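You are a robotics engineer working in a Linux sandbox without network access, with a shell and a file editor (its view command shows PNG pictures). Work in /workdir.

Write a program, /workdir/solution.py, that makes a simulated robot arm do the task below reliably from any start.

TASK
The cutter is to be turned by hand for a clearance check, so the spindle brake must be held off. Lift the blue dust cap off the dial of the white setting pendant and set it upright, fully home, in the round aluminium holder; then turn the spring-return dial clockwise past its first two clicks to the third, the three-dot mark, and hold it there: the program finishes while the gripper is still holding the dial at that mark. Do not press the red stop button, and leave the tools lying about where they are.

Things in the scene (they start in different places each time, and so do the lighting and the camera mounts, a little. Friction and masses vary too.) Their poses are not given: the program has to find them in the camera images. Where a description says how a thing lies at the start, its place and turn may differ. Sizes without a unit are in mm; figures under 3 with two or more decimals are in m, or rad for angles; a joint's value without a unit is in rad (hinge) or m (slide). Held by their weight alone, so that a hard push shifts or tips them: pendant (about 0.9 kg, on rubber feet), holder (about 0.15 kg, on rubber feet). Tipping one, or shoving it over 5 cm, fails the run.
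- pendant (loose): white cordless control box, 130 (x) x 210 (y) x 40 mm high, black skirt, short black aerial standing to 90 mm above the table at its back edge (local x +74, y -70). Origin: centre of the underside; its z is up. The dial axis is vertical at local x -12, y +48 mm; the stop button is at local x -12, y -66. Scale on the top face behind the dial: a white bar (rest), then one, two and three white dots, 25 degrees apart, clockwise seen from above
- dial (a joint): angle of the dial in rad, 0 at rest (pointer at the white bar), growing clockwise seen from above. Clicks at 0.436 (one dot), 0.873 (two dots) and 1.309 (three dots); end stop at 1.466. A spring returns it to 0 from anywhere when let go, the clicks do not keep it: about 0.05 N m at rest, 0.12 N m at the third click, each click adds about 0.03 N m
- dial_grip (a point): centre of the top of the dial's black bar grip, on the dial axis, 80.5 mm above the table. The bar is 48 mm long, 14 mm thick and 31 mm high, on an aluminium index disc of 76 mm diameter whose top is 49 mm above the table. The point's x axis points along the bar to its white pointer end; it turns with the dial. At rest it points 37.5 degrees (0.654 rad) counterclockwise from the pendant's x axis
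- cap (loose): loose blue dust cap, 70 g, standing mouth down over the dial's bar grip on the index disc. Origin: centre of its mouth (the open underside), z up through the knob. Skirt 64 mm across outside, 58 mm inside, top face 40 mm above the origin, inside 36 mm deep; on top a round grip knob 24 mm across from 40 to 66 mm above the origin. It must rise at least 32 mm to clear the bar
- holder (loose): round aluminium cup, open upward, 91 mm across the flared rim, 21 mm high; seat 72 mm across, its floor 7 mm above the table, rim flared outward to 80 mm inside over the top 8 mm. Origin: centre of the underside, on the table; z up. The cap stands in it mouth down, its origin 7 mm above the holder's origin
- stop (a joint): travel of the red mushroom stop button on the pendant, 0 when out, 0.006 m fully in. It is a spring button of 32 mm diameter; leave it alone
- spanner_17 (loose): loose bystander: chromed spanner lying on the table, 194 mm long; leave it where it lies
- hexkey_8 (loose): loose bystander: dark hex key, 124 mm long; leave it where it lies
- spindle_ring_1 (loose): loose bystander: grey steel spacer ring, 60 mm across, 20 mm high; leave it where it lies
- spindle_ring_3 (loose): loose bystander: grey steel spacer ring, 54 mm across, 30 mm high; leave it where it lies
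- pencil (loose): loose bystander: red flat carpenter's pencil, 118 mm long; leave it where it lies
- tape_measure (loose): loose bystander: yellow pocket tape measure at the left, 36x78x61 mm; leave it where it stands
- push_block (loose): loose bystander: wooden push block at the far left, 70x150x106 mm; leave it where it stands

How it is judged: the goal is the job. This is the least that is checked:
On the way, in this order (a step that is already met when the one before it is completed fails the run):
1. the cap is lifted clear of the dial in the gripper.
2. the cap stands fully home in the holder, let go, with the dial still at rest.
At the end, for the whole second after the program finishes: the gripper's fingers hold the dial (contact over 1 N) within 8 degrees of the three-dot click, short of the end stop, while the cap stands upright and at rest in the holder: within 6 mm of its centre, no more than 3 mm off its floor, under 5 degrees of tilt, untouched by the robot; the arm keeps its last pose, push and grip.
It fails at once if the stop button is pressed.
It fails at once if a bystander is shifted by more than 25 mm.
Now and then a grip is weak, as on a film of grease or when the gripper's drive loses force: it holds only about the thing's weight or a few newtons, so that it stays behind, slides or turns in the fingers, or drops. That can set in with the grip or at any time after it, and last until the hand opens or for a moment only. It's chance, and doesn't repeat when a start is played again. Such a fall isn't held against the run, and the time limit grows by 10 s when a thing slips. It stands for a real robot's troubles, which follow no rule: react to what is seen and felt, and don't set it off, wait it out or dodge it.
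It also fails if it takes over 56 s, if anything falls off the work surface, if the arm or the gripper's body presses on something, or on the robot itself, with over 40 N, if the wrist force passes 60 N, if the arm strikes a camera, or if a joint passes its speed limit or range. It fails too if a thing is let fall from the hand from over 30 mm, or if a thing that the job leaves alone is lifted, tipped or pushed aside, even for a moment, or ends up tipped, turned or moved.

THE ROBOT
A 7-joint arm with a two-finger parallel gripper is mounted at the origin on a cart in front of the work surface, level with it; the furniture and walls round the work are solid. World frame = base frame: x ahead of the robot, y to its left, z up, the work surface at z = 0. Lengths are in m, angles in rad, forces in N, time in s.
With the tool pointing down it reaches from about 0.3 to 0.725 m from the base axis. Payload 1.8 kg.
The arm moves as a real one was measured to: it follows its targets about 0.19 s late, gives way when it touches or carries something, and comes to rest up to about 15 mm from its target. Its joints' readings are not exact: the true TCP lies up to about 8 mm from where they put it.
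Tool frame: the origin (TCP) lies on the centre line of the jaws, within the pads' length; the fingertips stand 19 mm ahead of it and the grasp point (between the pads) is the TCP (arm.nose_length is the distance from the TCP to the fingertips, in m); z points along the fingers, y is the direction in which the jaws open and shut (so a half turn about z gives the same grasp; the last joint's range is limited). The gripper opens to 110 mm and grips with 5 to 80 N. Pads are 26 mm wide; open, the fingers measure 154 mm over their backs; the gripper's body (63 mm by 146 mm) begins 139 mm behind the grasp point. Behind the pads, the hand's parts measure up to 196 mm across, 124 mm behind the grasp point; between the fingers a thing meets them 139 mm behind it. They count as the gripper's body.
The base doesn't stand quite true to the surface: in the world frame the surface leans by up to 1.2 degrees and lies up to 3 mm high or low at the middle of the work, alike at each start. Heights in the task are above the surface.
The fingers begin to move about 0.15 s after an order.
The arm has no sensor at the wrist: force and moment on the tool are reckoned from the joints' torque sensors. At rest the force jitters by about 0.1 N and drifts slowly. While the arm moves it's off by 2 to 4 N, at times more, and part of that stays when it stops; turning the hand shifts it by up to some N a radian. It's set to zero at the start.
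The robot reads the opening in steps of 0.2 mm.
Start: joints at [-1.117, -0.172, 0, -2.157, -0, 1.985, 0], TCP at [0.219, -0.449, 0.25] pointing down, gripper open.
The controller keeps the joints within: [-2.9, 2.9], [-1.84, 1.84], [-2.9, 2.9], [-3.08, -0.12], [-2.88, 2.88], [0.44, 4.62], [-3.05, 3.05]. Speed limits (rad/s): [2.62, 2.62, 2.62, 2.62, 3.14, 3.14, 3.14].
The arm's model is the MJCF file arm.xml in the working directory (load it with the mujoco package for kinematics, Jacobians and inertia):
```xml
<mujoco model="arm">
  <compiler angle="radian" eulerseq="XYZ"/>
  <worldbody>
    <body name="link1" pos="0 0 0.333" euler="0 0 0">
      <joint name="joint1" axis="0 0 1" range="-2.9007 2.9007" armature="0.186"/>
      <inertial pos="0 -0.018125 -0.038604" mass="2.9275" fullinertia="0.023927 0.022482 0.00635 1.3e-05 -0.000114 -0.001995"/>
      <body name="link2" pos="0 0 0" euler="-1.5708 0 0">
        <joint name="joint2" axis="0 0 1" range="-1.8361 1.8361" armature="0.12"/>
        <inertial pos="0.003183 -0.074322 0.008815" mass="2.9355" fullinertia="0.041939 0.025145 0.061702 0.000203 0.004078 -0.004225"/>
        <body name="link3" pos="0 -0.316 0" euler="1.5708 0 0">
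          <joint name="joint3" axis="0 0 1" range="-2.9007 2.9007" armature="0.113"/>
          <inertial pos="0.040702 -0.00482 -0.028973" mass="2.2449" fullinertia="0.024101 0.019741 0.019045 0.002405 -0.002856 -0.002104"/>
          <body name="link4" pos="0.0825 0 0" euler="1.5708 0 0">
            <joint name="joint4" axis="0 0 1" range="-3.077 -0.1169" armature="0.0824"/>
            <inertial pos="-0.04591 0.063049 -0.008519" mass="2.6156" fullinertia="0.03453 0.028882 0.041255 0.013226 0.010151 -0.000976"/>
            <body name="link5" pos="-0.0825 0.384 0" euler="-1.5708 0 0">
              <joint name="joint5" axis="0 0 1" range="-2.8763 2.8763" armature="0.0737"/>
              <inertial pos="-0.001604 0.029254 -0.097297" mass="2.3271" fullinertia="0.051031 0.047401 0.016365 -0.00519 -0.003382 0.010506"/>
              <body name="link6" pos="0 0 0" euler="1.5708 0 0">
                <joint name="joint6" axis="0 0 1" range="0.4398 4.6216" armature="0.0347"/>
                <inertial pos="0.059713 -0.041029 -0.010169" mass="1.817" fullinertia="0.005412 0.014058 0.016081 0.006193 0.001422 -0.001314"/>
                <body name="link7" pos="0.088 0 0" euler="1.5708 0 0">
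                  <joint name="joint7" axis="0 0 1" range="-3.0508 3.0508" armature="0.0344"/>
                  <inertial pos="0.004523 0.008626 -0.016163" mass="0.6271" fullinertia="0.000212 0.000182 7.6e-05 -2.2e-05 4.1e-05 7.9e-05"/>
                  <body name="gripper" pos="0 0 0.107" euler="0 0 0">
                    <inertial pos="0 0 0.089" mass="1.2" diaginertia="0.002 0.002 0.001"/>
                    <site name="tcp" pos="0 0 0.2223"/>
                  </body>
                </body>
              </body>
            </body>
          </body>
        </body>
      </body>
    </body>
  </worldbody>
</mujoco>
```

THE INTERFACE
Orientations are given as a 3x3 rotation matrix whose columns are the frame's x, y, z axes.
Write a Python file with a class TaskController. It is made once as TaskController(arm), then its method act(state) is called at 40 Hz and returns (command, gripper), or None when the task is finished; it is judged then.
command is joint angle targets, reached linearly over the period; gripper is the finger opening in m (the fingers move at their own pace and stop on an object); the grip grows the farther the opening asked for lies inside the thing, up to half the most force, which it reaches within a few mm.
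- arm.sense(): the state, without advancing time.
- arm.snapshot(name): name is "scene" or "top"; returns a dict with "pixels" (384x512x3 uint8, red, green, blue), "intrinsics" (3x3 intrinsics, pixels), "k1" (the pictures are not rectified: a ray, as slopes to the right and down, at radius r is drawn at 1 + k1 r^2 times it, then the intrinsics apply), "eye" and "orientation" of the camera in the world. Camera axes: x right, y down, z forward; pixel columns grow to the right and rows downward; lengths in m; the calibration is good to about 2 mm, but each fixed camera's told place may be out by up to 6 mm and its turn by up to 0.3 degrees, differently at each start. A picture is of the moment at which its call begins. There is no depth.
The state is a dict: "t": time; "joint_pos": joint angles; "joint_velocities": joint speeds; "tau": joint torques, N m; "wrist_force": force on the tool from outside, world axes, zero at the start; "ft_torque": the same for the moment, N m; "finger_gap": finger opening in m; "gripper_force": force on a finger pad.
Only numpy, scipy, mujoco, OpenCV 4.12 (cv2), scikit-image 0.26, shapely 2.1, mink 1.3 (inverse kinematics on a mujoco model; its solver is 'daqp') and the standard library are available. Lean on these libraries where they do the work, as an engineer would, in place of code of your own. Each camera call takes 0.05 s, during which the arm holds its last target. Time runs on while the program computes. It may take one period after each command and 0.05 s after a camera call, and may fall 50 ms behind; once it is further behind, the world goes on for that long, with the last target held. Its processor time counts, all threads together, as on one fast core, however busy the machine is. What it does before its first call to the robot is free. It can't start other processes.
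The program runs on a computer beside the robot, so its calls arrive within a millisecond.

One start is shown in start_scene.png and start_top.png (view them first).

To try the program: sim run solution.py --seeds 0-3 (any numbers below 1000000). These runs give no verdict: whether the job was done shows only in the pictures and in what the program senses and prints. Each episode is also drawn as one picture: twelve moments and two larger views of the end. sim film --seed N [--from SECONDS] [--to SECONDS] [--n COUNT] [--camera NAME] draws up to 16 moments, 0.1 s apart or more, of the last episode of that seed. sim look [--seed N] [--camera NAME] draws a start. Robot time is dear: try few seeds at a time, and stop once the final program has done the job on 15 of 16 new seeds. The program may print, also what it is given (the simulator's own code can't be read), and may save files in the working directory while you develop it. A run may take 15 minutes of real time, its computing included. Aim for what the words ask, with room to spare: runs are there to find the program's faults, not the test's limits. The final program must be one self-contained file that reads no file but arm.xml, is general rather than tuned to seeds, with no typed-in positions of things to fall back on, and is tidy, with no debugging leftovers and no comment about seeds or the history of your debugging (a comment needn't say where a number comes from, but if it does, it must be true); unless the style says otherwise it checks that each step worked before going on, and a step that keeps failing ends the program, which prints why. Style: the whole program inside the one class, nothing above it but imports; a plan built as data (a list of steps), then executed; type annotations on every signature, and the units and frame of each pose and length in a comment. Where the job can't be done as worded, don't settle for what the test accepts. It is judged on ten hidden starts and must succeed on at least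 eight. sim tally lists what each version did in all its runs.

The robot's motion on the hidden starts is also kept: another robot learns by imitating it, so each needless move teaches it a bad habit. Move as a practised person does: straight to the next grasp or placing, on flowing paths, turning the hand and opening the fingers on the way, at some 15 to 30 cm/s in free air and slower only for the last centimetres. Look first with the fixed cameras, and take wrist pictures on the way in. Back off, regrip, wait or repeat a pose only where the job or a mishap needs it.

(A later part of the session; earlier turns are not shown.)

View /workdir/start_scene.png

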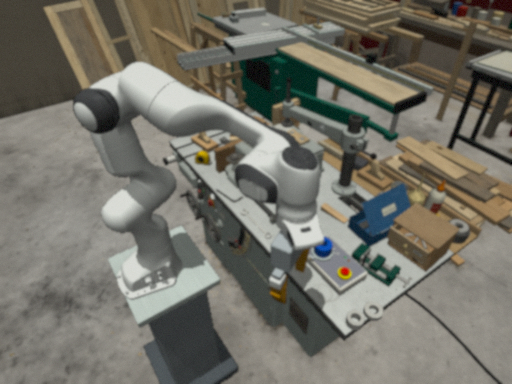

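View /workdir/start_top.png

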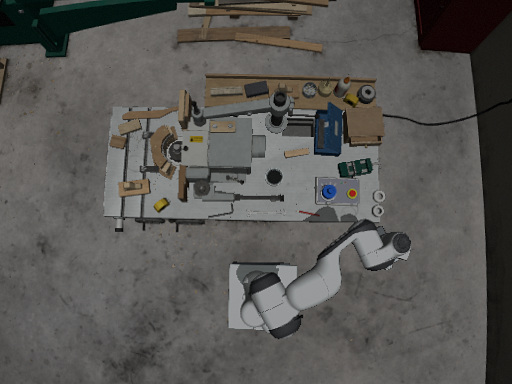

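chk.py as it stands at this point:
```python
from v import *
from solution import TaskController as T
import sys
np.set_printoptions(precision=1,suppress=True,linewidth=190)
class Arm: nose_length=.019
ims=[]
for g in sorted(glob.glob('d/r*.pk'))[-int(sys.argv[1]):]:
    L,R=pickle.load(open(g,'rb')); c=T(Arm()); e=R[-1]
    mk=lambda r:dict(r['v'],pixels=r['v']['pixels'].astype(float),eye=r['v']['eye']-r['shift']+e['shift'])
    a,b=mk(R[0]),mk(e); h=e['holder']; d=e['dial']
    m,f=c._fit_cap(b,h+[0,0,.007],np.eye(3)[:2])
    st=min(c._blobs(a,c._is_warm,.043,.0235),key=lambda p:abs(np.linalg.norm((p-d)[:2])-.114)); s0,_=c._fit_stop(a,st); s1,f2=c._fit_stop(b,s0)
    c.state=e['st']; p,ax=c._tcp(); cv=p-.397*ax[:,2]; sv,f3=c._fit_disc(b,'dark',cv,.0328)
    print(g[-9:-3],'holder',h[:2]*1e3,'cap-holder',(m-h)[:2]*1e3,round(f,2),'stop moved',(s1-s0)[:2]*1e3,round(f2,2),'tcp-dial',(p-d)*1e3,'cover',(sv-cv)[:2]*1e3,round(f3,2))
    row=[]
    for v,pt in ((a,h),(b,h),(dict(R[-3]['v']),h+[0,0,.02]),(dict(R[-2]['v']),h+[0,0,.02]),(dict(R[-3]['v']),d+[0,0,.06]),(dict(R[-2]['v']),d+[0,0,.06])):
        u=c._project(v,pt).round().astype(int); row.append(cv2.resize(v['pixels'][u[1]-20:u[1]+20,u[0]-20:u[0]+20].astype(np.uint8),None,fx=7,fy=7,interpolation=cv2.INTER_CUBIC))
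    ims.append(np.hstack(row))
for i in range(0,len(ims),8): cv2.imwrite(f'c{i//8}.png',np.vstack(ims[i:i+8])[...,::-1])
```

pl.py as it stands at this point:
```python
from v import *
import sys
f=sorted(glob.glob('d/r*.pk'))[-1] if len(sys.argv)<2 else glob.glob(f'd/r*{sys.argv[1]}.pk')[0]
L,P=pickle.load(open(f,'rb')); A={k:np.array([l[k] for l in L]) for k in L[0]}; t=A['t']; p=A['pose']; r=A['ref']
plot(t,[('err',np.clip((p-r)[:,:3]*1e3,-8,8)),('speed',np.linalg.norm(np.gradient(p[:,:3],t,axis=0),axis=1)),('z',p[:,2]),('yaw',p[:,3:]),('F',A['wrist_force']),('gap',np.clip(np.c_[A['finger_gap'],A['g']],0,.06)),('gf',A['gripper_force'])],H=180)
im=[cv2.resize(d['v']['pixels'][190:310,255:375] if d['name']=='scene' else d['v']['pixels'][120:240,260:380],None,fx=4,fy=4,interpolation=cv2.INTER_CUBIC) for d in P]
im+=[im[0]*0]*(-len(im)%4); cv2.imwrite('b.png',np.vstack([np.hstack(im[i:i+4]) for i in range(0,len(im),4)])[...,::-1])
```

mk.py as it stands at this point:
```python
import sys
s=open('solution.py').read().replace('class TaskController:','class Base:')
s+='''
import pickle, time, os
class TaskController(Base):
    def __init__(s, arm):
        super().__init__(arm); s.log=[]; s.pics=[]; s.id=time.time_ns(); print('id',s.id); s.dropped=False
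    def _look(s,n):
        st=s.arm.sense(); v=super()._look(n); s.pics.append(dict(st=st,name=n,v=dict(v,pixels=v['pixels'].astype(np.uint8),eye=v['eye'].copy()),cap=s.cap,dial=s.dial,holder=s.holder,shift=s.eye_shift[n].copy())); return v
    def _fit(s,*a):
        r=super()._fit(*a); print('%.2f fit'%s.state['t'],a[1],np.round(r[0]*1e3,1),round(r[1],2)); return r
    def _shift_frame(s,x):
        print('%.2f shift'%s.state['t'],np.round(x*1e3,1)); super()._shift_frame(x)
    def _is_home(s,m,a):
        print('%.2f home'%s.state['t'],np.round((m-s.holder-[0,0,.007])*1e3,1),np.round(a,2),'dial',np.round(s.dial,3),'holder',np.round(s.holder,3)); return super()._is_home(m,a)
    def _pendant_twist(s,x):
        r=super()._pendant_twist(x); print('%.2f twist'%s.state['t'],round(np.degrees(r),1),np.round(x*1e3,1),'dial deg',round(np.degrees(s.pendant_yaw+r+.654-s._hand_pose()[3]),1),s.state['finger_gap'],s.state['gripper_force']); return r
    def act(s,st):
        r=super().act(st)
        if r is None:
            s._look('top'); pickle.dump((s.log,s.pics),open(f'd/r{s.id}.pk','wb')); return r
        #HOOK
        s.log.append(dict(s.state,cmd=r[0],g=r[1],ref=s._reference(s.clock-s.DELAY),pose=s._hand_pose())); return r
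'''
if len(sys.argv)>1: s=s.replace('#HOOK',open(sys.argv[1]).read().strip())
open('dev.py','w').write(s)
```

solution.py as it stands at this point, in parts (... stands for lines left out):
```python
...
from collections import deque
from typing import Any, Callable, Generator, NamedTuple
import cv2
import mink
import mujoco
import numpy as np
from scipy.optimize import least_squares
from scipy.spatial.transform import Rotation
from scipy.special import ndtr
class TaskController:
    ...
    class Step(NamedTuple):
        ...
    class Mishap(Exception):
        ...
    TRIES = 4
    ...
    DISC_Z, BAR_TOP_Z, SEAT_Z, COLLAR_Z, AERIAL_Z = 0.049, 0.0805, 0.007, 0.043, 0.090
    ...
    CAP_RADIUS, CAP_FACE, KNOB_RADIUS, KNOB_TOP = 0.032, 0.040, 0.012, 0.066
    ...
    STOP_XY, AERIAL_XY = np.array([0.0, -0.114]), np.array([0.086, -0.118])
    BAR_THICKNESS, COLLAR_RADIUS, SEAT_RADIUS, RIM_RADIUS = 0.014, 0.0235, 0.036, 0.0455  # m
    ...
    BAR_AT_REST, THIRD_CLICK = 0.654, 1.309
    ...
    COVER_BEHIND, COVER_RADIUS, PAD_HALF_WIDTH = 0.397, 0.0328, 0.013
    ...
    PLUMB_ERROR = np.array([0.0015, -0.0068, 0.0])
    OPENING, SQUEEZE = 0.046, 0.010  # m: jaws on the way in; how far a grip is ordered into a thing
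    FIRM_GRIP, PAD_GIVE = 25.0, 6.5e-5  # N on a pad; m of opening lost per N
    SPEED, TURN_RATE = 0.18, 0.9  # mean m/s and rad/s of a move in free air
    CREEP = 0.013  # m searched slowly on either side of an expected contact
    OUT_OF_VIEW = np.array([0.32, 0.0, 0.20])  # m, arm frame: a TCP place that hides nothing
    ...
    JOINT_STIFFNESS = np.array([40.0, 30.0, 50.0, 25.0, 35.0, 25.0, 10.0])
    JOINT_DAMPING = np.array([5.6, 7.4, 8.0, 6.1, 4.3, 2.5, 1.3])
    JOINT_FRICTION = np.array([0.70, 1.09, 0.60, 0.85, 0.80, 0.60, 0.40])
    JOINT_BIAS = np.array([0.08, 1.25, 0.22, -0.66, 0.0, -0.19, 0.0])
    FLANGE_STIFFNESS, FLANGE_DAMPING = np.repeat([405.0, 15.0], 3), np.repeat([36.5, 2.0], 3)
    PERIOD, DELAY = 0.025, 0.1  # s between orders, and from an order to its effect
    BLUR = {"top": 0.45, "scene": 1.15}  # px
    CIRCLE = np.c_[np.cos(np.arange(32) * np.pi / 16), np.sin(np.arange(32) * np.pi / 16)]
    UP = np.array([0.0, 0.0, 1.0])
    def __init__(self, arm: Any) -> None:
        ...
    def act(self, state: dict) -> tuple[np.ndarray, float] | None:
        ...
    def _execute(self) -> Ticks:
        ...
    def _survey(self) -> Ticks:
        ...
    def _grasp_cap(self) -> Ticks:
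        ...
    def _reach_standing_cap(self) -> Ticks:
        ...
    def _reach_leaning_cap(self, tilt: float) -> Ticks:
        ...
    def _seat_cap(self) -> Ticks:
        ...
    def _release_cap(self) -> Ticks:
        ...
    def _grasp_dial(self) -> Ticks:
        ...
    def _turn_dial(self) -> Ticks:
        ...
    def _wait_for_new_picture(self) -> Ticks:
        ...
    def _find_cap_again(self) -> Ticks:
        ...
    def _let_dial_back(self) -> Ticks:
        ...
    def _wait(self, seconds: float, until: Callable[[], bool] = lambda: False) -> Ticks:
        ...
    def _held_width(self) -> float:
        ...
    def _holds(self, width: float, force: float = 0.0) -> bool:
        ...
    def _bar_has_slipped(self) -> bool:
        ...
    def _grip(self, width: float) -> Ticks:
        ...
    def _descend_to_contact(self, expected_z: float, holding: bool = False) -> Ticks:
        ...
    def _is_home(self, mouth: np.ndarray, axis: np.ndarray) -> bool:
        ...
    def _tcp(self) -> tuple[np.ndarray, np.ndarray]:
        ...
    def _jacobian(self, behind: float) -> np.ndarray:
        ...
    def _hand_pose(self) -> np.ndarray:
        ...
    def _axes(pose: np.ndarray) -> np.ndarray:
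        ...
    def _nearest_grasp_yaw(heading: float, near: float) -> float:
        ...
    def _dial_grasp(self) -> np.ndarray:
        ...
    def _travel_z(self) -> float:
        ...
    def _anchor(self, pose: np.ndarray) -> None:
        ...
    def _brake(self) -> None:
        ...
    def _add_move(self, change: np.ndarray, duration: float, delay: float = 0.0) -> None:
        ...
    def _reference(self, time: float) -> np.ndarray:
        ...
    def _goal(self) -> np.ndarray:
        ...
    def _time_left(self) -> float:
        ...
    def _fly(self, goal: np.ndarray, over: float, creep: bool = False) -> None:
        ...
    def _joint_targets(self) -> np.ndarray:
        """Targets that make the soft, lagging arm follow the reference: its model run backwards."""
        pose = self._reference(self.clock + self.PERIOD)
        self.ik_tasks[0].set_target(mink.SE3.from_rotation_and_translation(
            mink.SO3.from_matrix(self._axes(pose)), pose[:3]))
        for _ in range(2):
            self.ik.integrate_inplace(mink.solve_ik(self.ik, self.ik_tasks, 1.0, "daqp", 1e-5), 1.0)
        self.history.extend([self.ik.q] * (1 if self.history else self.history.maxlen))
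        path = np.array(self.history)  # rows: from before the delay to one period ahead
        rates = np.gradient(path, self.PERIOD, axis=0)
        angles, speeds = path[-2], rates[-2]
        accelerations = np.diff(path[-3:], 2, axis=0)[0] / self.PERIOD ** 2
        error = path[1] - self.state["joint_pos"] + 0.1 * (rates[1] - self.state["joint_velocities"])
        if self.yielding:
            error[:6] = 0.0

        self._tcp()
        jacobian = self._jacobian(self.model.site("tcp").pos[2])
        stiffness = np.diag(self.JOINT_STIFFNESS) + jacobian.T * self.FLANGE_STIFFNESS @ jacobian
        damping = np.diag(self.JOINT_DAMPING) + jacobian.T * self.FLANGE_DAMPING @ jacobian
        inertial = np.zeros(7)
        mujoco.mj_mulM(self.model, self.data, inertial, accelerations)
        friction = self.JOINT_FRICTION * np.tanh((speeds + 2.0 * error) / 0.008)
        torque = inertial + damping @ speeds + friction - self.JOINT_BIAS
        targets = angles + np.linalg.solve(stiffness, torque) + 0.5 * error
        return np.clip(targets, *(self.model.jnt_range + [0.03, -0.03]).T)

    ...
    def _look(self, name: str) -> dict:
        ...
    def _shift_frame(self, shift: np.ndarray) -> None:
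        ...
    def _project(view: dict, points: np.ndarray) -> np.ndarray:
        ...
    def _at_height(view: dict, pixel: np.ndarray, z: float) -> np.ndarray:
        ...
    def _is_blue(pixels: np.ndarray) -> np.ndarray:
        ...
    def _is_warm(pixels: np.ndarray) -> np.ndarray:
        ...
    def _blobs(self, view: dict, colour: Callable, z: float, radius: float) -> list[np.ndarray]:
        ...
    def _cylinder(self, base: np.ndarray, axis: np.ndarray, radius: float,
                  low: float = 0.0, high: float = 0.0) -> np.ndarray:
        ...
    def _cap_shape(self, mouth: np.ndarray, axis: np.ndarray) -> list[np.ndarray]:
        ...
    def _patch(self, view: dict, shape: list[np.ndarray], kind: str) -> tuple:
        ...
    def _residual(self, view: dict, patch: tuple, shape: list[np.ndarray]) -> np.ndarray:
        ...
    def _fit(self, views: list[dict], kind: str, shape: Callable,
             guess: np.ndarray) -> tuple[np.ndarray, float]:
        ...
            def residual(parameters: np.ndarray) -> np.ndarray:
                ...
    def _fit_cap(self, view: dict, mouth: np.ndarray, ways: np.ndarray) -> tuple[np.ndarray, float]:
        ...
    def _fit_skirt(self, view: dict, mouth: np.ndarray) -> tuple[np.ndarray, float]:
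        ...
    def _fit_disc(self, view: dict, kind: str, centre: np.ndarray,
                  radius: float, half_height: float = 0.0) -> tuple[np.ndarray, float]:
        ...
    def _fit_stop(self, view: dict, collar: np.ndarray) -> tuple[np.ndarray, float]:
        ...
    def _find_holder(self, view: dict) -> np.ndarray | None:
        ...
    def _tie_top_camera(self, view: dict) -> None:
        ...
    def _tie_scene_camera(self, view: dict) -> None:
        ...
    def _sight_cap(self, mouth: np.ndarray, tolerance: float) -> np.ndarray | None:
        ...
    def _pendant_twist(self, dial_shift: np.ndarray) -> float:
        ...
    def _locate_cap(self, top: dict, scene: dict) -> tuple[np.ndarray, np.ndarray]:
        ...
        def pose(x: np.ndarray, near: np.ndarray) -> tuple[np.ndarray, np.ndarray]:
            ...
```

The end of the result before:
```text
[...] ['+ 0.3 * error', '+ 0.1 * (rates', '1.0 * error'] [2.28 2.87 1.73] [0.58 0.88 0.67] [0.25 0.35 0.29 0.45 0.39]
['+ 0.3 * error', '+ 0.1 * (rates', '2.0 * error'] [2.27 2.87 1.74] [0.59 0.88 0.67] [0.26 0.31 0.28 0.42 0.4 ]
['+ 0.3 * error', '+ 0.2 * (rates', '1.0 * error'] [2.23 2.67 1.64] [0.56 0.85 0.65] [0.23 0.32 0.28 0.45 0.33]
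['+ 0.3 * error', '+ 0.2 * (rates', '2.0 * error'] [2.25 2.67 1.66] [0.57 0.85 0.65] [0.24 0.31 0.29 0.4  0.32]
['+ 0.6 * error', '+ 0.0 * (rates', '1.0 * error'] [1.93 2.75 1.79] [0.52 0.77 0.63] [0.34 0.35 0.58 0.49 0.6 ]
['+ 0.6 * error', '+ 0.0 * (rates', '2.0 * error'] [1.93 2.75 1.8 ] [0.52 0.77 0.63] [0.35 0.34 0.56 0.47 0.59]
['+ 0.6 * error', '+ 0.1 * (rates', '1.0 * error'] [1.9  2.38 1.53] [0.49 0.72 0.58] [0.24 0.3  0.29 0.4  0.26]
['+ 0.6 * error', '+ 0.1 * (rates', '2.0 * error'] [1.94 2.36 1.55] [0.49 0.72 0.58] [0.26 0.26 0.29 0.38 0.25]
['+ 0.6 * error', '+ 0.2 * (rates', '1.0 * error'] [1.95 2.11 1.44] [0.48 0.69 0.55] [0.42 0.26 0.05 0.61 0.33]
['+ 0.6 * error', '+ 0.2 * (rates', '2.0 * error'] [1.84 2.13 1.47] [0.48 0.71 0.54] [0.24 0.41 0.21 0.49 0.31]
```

```bash
cd /workdir; export OMP_NUM_THREADS=1; sed -i 's/+ 0.1 \* (rates/+ 0.15 * (rates/' solution.py; python mk.py; sim run dev.py --seeds 5-8 | grep -v "dark\|drawn\|0.05 fit"; python chk.py 4; python pl.py
```

View /workdir/a.png

```text
seed 5: ran (9.82 s)
  peaks (forces smoothed over 0.04 s; joint_speed as a share of its limit): {'wrist_N': 9.47, 'joint_speed': 0.54}
  printed:
    id 1799221857652547945
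    2.58 shift [-0.  -0.  -0.9]
    2.70 fit blue [5.6 6.5] 0.13
    2.70 fit warm [-0.6  1.1] 0.08
    2.90 fit blue [-1.1  0.3] 0.18
    2.90 shift [-0.5  0.5 -0. ]
    4.95 home [ 1.1 -0.1  1. ] [0. 0. 1.] dial [ 0.507 -0.201 -0.001] holder [ 0.565 -0.031 -0.001]
    5.00 fit blue [1.5 0.8] 0.15
    8.45 fit warm [ 0.3 -1.6] 0.09
    8.45 twist 0.4 [0.2 0.6 0. ] dial deg 75.2 0.011988 39.97452041066481
    The cap is in the holder and the dial is held at the third click.
seed 6: ran (11.75 s)
  peaks (forces smoothed over 0.04 s; joint_speed as a share of its limit): {'wrist_N': 8.62, 'joint_speed': 0.54}
  printed:
    id 1799221857571468610
    3.10 shift [0.  0.  0.1]
    3.23 fit blue [5.2 7.7] 0.13
    3.23 fit warm [1.9 4.6] 0.12
    3.42 fit blue [0.6 0.5] 0.12
    3.42 shift [ 1.  -0.8  0. ]
    6.17 home [-0.3 -0.1  1.9] [0. 0. 1.] dial [ 0.56  -0.093  0.   ] holder [ 0.439 -0.392  0.   ]
    6.22 fit blue [ 2.  -0.7] 0.1
    10.38 fit warm [ 0.  -1.2] 0.12
    10.38 twist 0.1 [-0.1 -0.4 -0. ] dial deg 75.0 0.011988 39.99737969445931
    The cap is in the holder and the dial is held at the third click.
seed 7: ran (10.95 s)
  peaks (forces smoothed over 0.04 s; joint_speed as a share of its limit): {'wrist_N': 8.41, 'joint_speed': 0.54}
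  printed:
    id 1799221857544815392
    2.88 shift [-0.  -0.  -0.2]
    3.00 fit blue [ 7.1 -1.7] 0.18
    3.00 fit warm [-0.   3.4] 0.14
    3.20 fit blue [-0.9  0.5] 0.19
    3.20 shift [-0.3  0.3 -0. ]
    5.67 home [-0.4 -0.2  1.1] [0. 0. 1.] dial [ 0.541 -0.14  -0.   ] holder [ 0.5   -0.399 -0.   ]
    5.72 fit blue [ 1.4 -3.7] 0.22
    9.57 fit warm [-0.1 -0.3] 0.14
    9.57 twist -0.1 [-0.7 -2.8  0. ] dial deg 74.9 0.011988 39.98886907520273
    The cap is in the holder and the dial is held at the third click.
seed 8: ran (11.05 s)
  peaks (forces smoothed over 0.04 s; joint_speed as a share of its limit): {'wrist_N': 8.39, 'joint_speed': 0.54}
  printed:
    id 1799221857970634946
    2.85 shift [-0.  -0.  -0.6]
    2.98 fit blue [-1.9  7.6] 0.16
    2.98 fit warm [0.2 3.2] 0.18
    3.17 fit blue [0.8 0.3] 0.14
    3.17 shift [ 1.  -0.9  0. ]
    5.75 home [ 0.3 -0.3 -3.1] [0. 0. 1.] dial [ 0.542 -0.153 -0.001] holder [ 0.464 -0.407 -0.001]
    5.80 fit blue [-0.4  4.9] 0.14
    9.68 fit warm [-0.3 -2.1] 0.16
    9.68 twist -0.0 [-0.1 -0.4  0. ] dial deg 74.8 0.011988 39.97971203534643
    The cap is in the holder and the dial is held at the third click.
4 run
815392 holder [ 499.9 -399.3] cap-holder [-2.5  0.3] 0.12 stop moved [-0. -0.] 0.15 tcp-dial [-0.6 -2.8 75.3] cover [ 0.7 -5.8] 0.64
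468610 holder [ 438.6 -392.5] cap-holder [-1.9  0.7] 0.11 stop moved [ 0.1 -1.4] 0.14 tcp-dial [-0.1 -0.4 75.2] cover [ 2.  -5.7] 0.65
547945 holder [564.7 -30.5] cap-holder [ 0.2 -1.9] 0.14 stop moved [ 0.  -1.3] 0.14 tcp-dial [ 0.3  0.8 75.2] cover [ 0.4 -7.3] 0.68
634946 holder [ 463.6 -407. ] cap-holder [2.3 0.7] 0.11 stop moved [ 0.1 -1.5] 0.22 tcp-dial [-0.2 -0.1 75.2] cover [ 2.4 -7.7] 0.66
```

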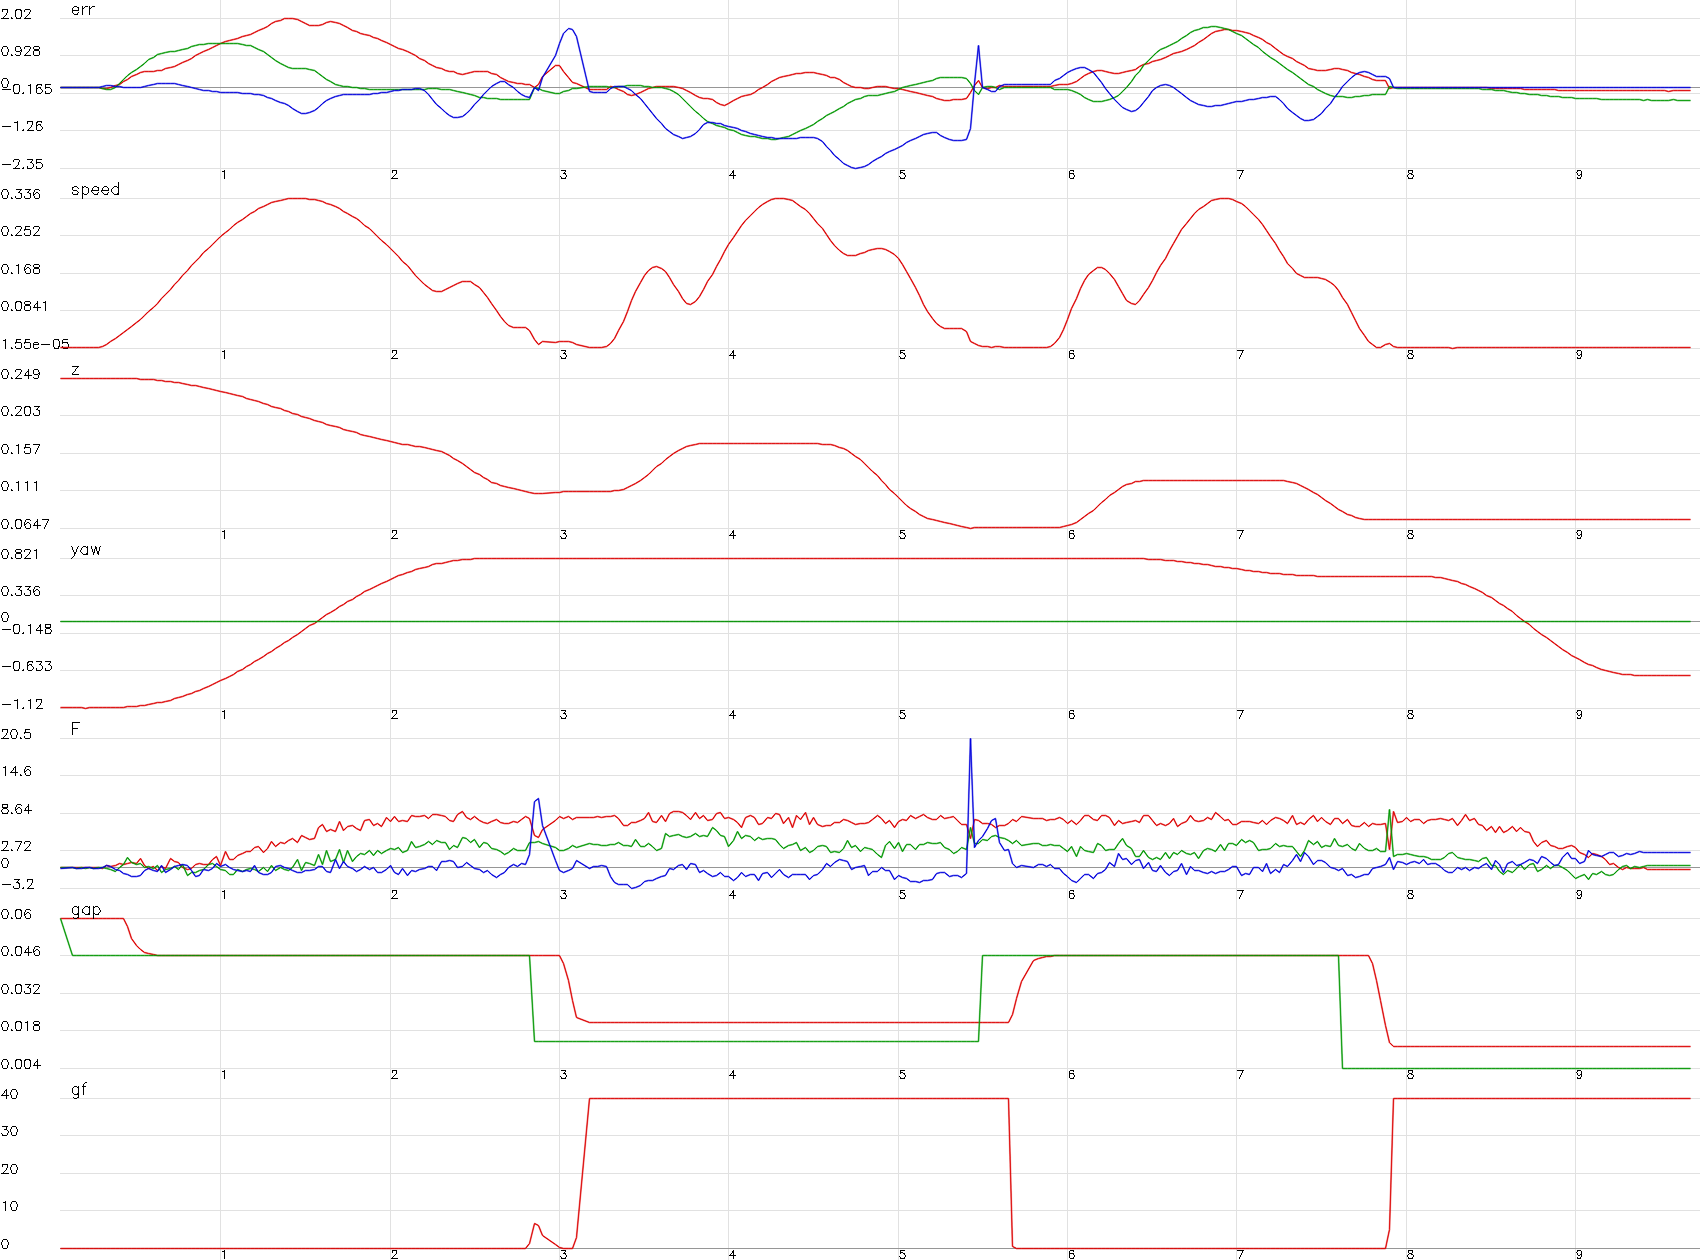

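```bash
cd /workdir; export OMP_NUM_THREADS=1; cat > hook.txt <<'E'
if not hasattr(s,'t0') and st['gripper_force']>30:
            s.t0=s.clock; T=max(s._time_left(),0)
        if hasattr(s,'t0'):
            if not hasattr(s,'td'):
                k=len([f for f in os.listdir('d') if f.startswith('k')])
                while True:
                    try: os.close(os.open(f'd/k{k}',os.O_CREAT|os.O_EXCL)); break
                    except FileExistsError: k+=1
                s.td=[.1,.5,.8,1.05,1.25,.65,.9,.35][k%8]; print('DROP at',s.td)
            if s.td<s.clock-s.t0<s.td+.25: r=(r[0],.026)
E
sed -i "s/r=super()._fit(\*a); print(/r=super()._fit(*a); len(a[0])==1 and s.state['t']>1 and print(/" mk.py
python - <<'E'
s=open('mk.py').read()
s=s.replace("    def _shift_frame","    def _locate_cap(s,*a):\n        r=super()._locate_cap(*a); print('located',np.round(r[0]*1e3),'tilt',round(np.degrees(np.arccos(r[1][2]))),np.round(r[1],2)); return r\n    def _shift_frame")
open('mk.py','w').write(s)
E
python mk.py hook.txt; sim run dev.py --seeds 9-12 | grep -v "dark"
```

```text
seed 9: stopped at 18.17 s: the force at the wrist passed 60 N (18.17 s, 0.81 s of it while the program computed)
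  peaks (forces smoothed over 0.04 s; joint_speed as a share of its limit): {'wrist_N': 60.92, 'joint_speed': 0.81}
  printed:
    id 1799221920178844708
    3.12 shift [-0.  -0.  -0.1]
    3.25 fit blue [12.4  8. ] 0.1
    3.25 fit warm [2.1 2.8] 0.11
    3.45 fit blue [-2.7  0.9] 0.09
    3.45 shift [-1.7  1.6 -0. ]
    DROP at 1.05
    5.0 s, seat the cap: the cap has slipped out of the fingers
    5.40 fit blue [-0.1  0.3] 0.95
    located [ 596. -258.   34.] tilt 97 [-0.06 -0.99 -0.12]
    7.95 home [137.9  69.9  26.7] [-0.06 -0.99 -0.12] dial [ 0.563 -0.091 -0.   ] holder [ 0.458 -0.328 -0.   ]
    12.5 s, grasp the cap: no firm grip: 0 N at 14 mm
    located [ 656. -272.   34.] tilt 93 [-1.   -0.   -0.06]
    15.96 home [198.1  55.7  26.9] [-1.   -0.   -0.06] dial [ 0.563 -0.091 -0.   ] holder [ 0.458 -0.328 -0.   ]
seed 10: ran (12.02 s)
  peaks (forces smoothed over 0.04 s; joint_speed as a share of its limit): {'wrist_N': 8.82, 'joint_speed': 0.54}
  printed:
    id 1799221920045380246
    2.52 shift [-0.  -0.  -1.8]
    2.65 fit blue [3.1 8.5] 0.1
    2.65 fit warm [0.2 3.1] 0.16
    2.85 fit blue [0.7 0.2] 0.12
    2.85 shift [ 0.6 -0.7  0. ]
    DROP at 0.1
    3.4 s, seat the cap: the cap has slipped out of the fingers
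    3.90 fit blue [-2.7  0.9] 0.09
    4.97 shift [0. 0. 0.]
    5.30 fit blue [-1.1  0.1] 0.1
    5.30 shift [-0.5  0.5 -0. ]
    7.25 home [ 1.  -0.1  0.7] [0. 0. 1.] dial [ 0.489 -0.273 -0.002] holder [ 0.58  -0.153 -0.002]
    7.30 fit blue [1.4 3.6] 0.11
    10.65 fit warm [-0.4  0.4] 0.16
    10.65 twist -0.2 [-0.8 -1.7  0. ] dial deg 74.7 0.011988 39.98315494571784
    The cap is in the holder and the dial is held at the third click.
seed 11: ran (7.89 s, 0.44 s of it while the program computed)
  peaks (forces smoothed over 0.04 s; joint_speed as a share of its limit): {'wrist_N': 8.31, 'joint_speed': 0.38}
  printed:
    id 1799221920019076378
    2.52 shift [-0.  -0.  -1.7]
    2.65 fit blue [ 7.1 -9.2] 0.15
    2.65 fit warm [1.1 2.1] 0.18
    2.85 fit blue [-0.1  0.7] 0.11
    2.85 shift [ 0.2 -0.2  0. ]
    DROP at 0.5
    3.8 s, seat the cap: the cap has slipped out of the fingers
    4.30 fit blue [  0.6 -22.4] 0.92
    located [533. -72.  54.] tilt 125 [-0.34 -0.75 -0.57]
    Giving up on 'seat the cap': the cap lies on its knob, which the jaws cannot reach
seed 12: ran (19.33 s, 0.46 s of it while the program computed)
  peaks (forces smoothed over 0.04 s; joint_speed as a share of its limit): {'wrist_N': 8.98, 'joint_speed': 0.54}
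  printed:
    id 1799221920052284006
    3.23 shift [0.  0.  0.9]
    3.35 fit blue [4.4 2. ] 0.14
    3.35 fit warm [-0.1  1.4] 0.12
    3.55 fit blue [-3.7  0.7] 0.14
    3.55 shift [-2.5  2.  -0. ]
    DROP at 0.8
    4.8 s, seat the cap: the cap has slipped out of the fingers
    5.25 fit blue [ 41.2 -61.6] 0.94
    located [ 532. -145.   49.] tilt 21 [0.25 0.25 0.94]
    7.42 home [ 65.8 282.   41.5] [0.25 0.25 0.94] dial [ 0.556 -0.05   0.001] holder [ 0.466 -0.427  0.001]
    13.41 home [-0.2 -0.7 -6.6] [0. 0. 1.] dial [ 0.556 -0.05   0.001] holder [ 0.466 -0.427  0.001]
    13.46 fit blue [-2.6  6.4] 0.17
    17.96 fit warm [-0.  -0.5] 0.11
    17.96 twist 0.1 [-0.  -0.1 -0. ] dial deg 74.9 0.011988 39.98572404565948
    The cap is in the holder and the dial is held at the third click.
seed 9 drawn, picture: /workdir/pics/film_26_9.png
seed 10 drawn, picture: /workdir/pics/film_26_10.png
seed 11 drawn, picture: /workdir/pics/film_26_11.png
seed 12 drawn, picture: /workdir/pics/film_26_12.png
4 run
```

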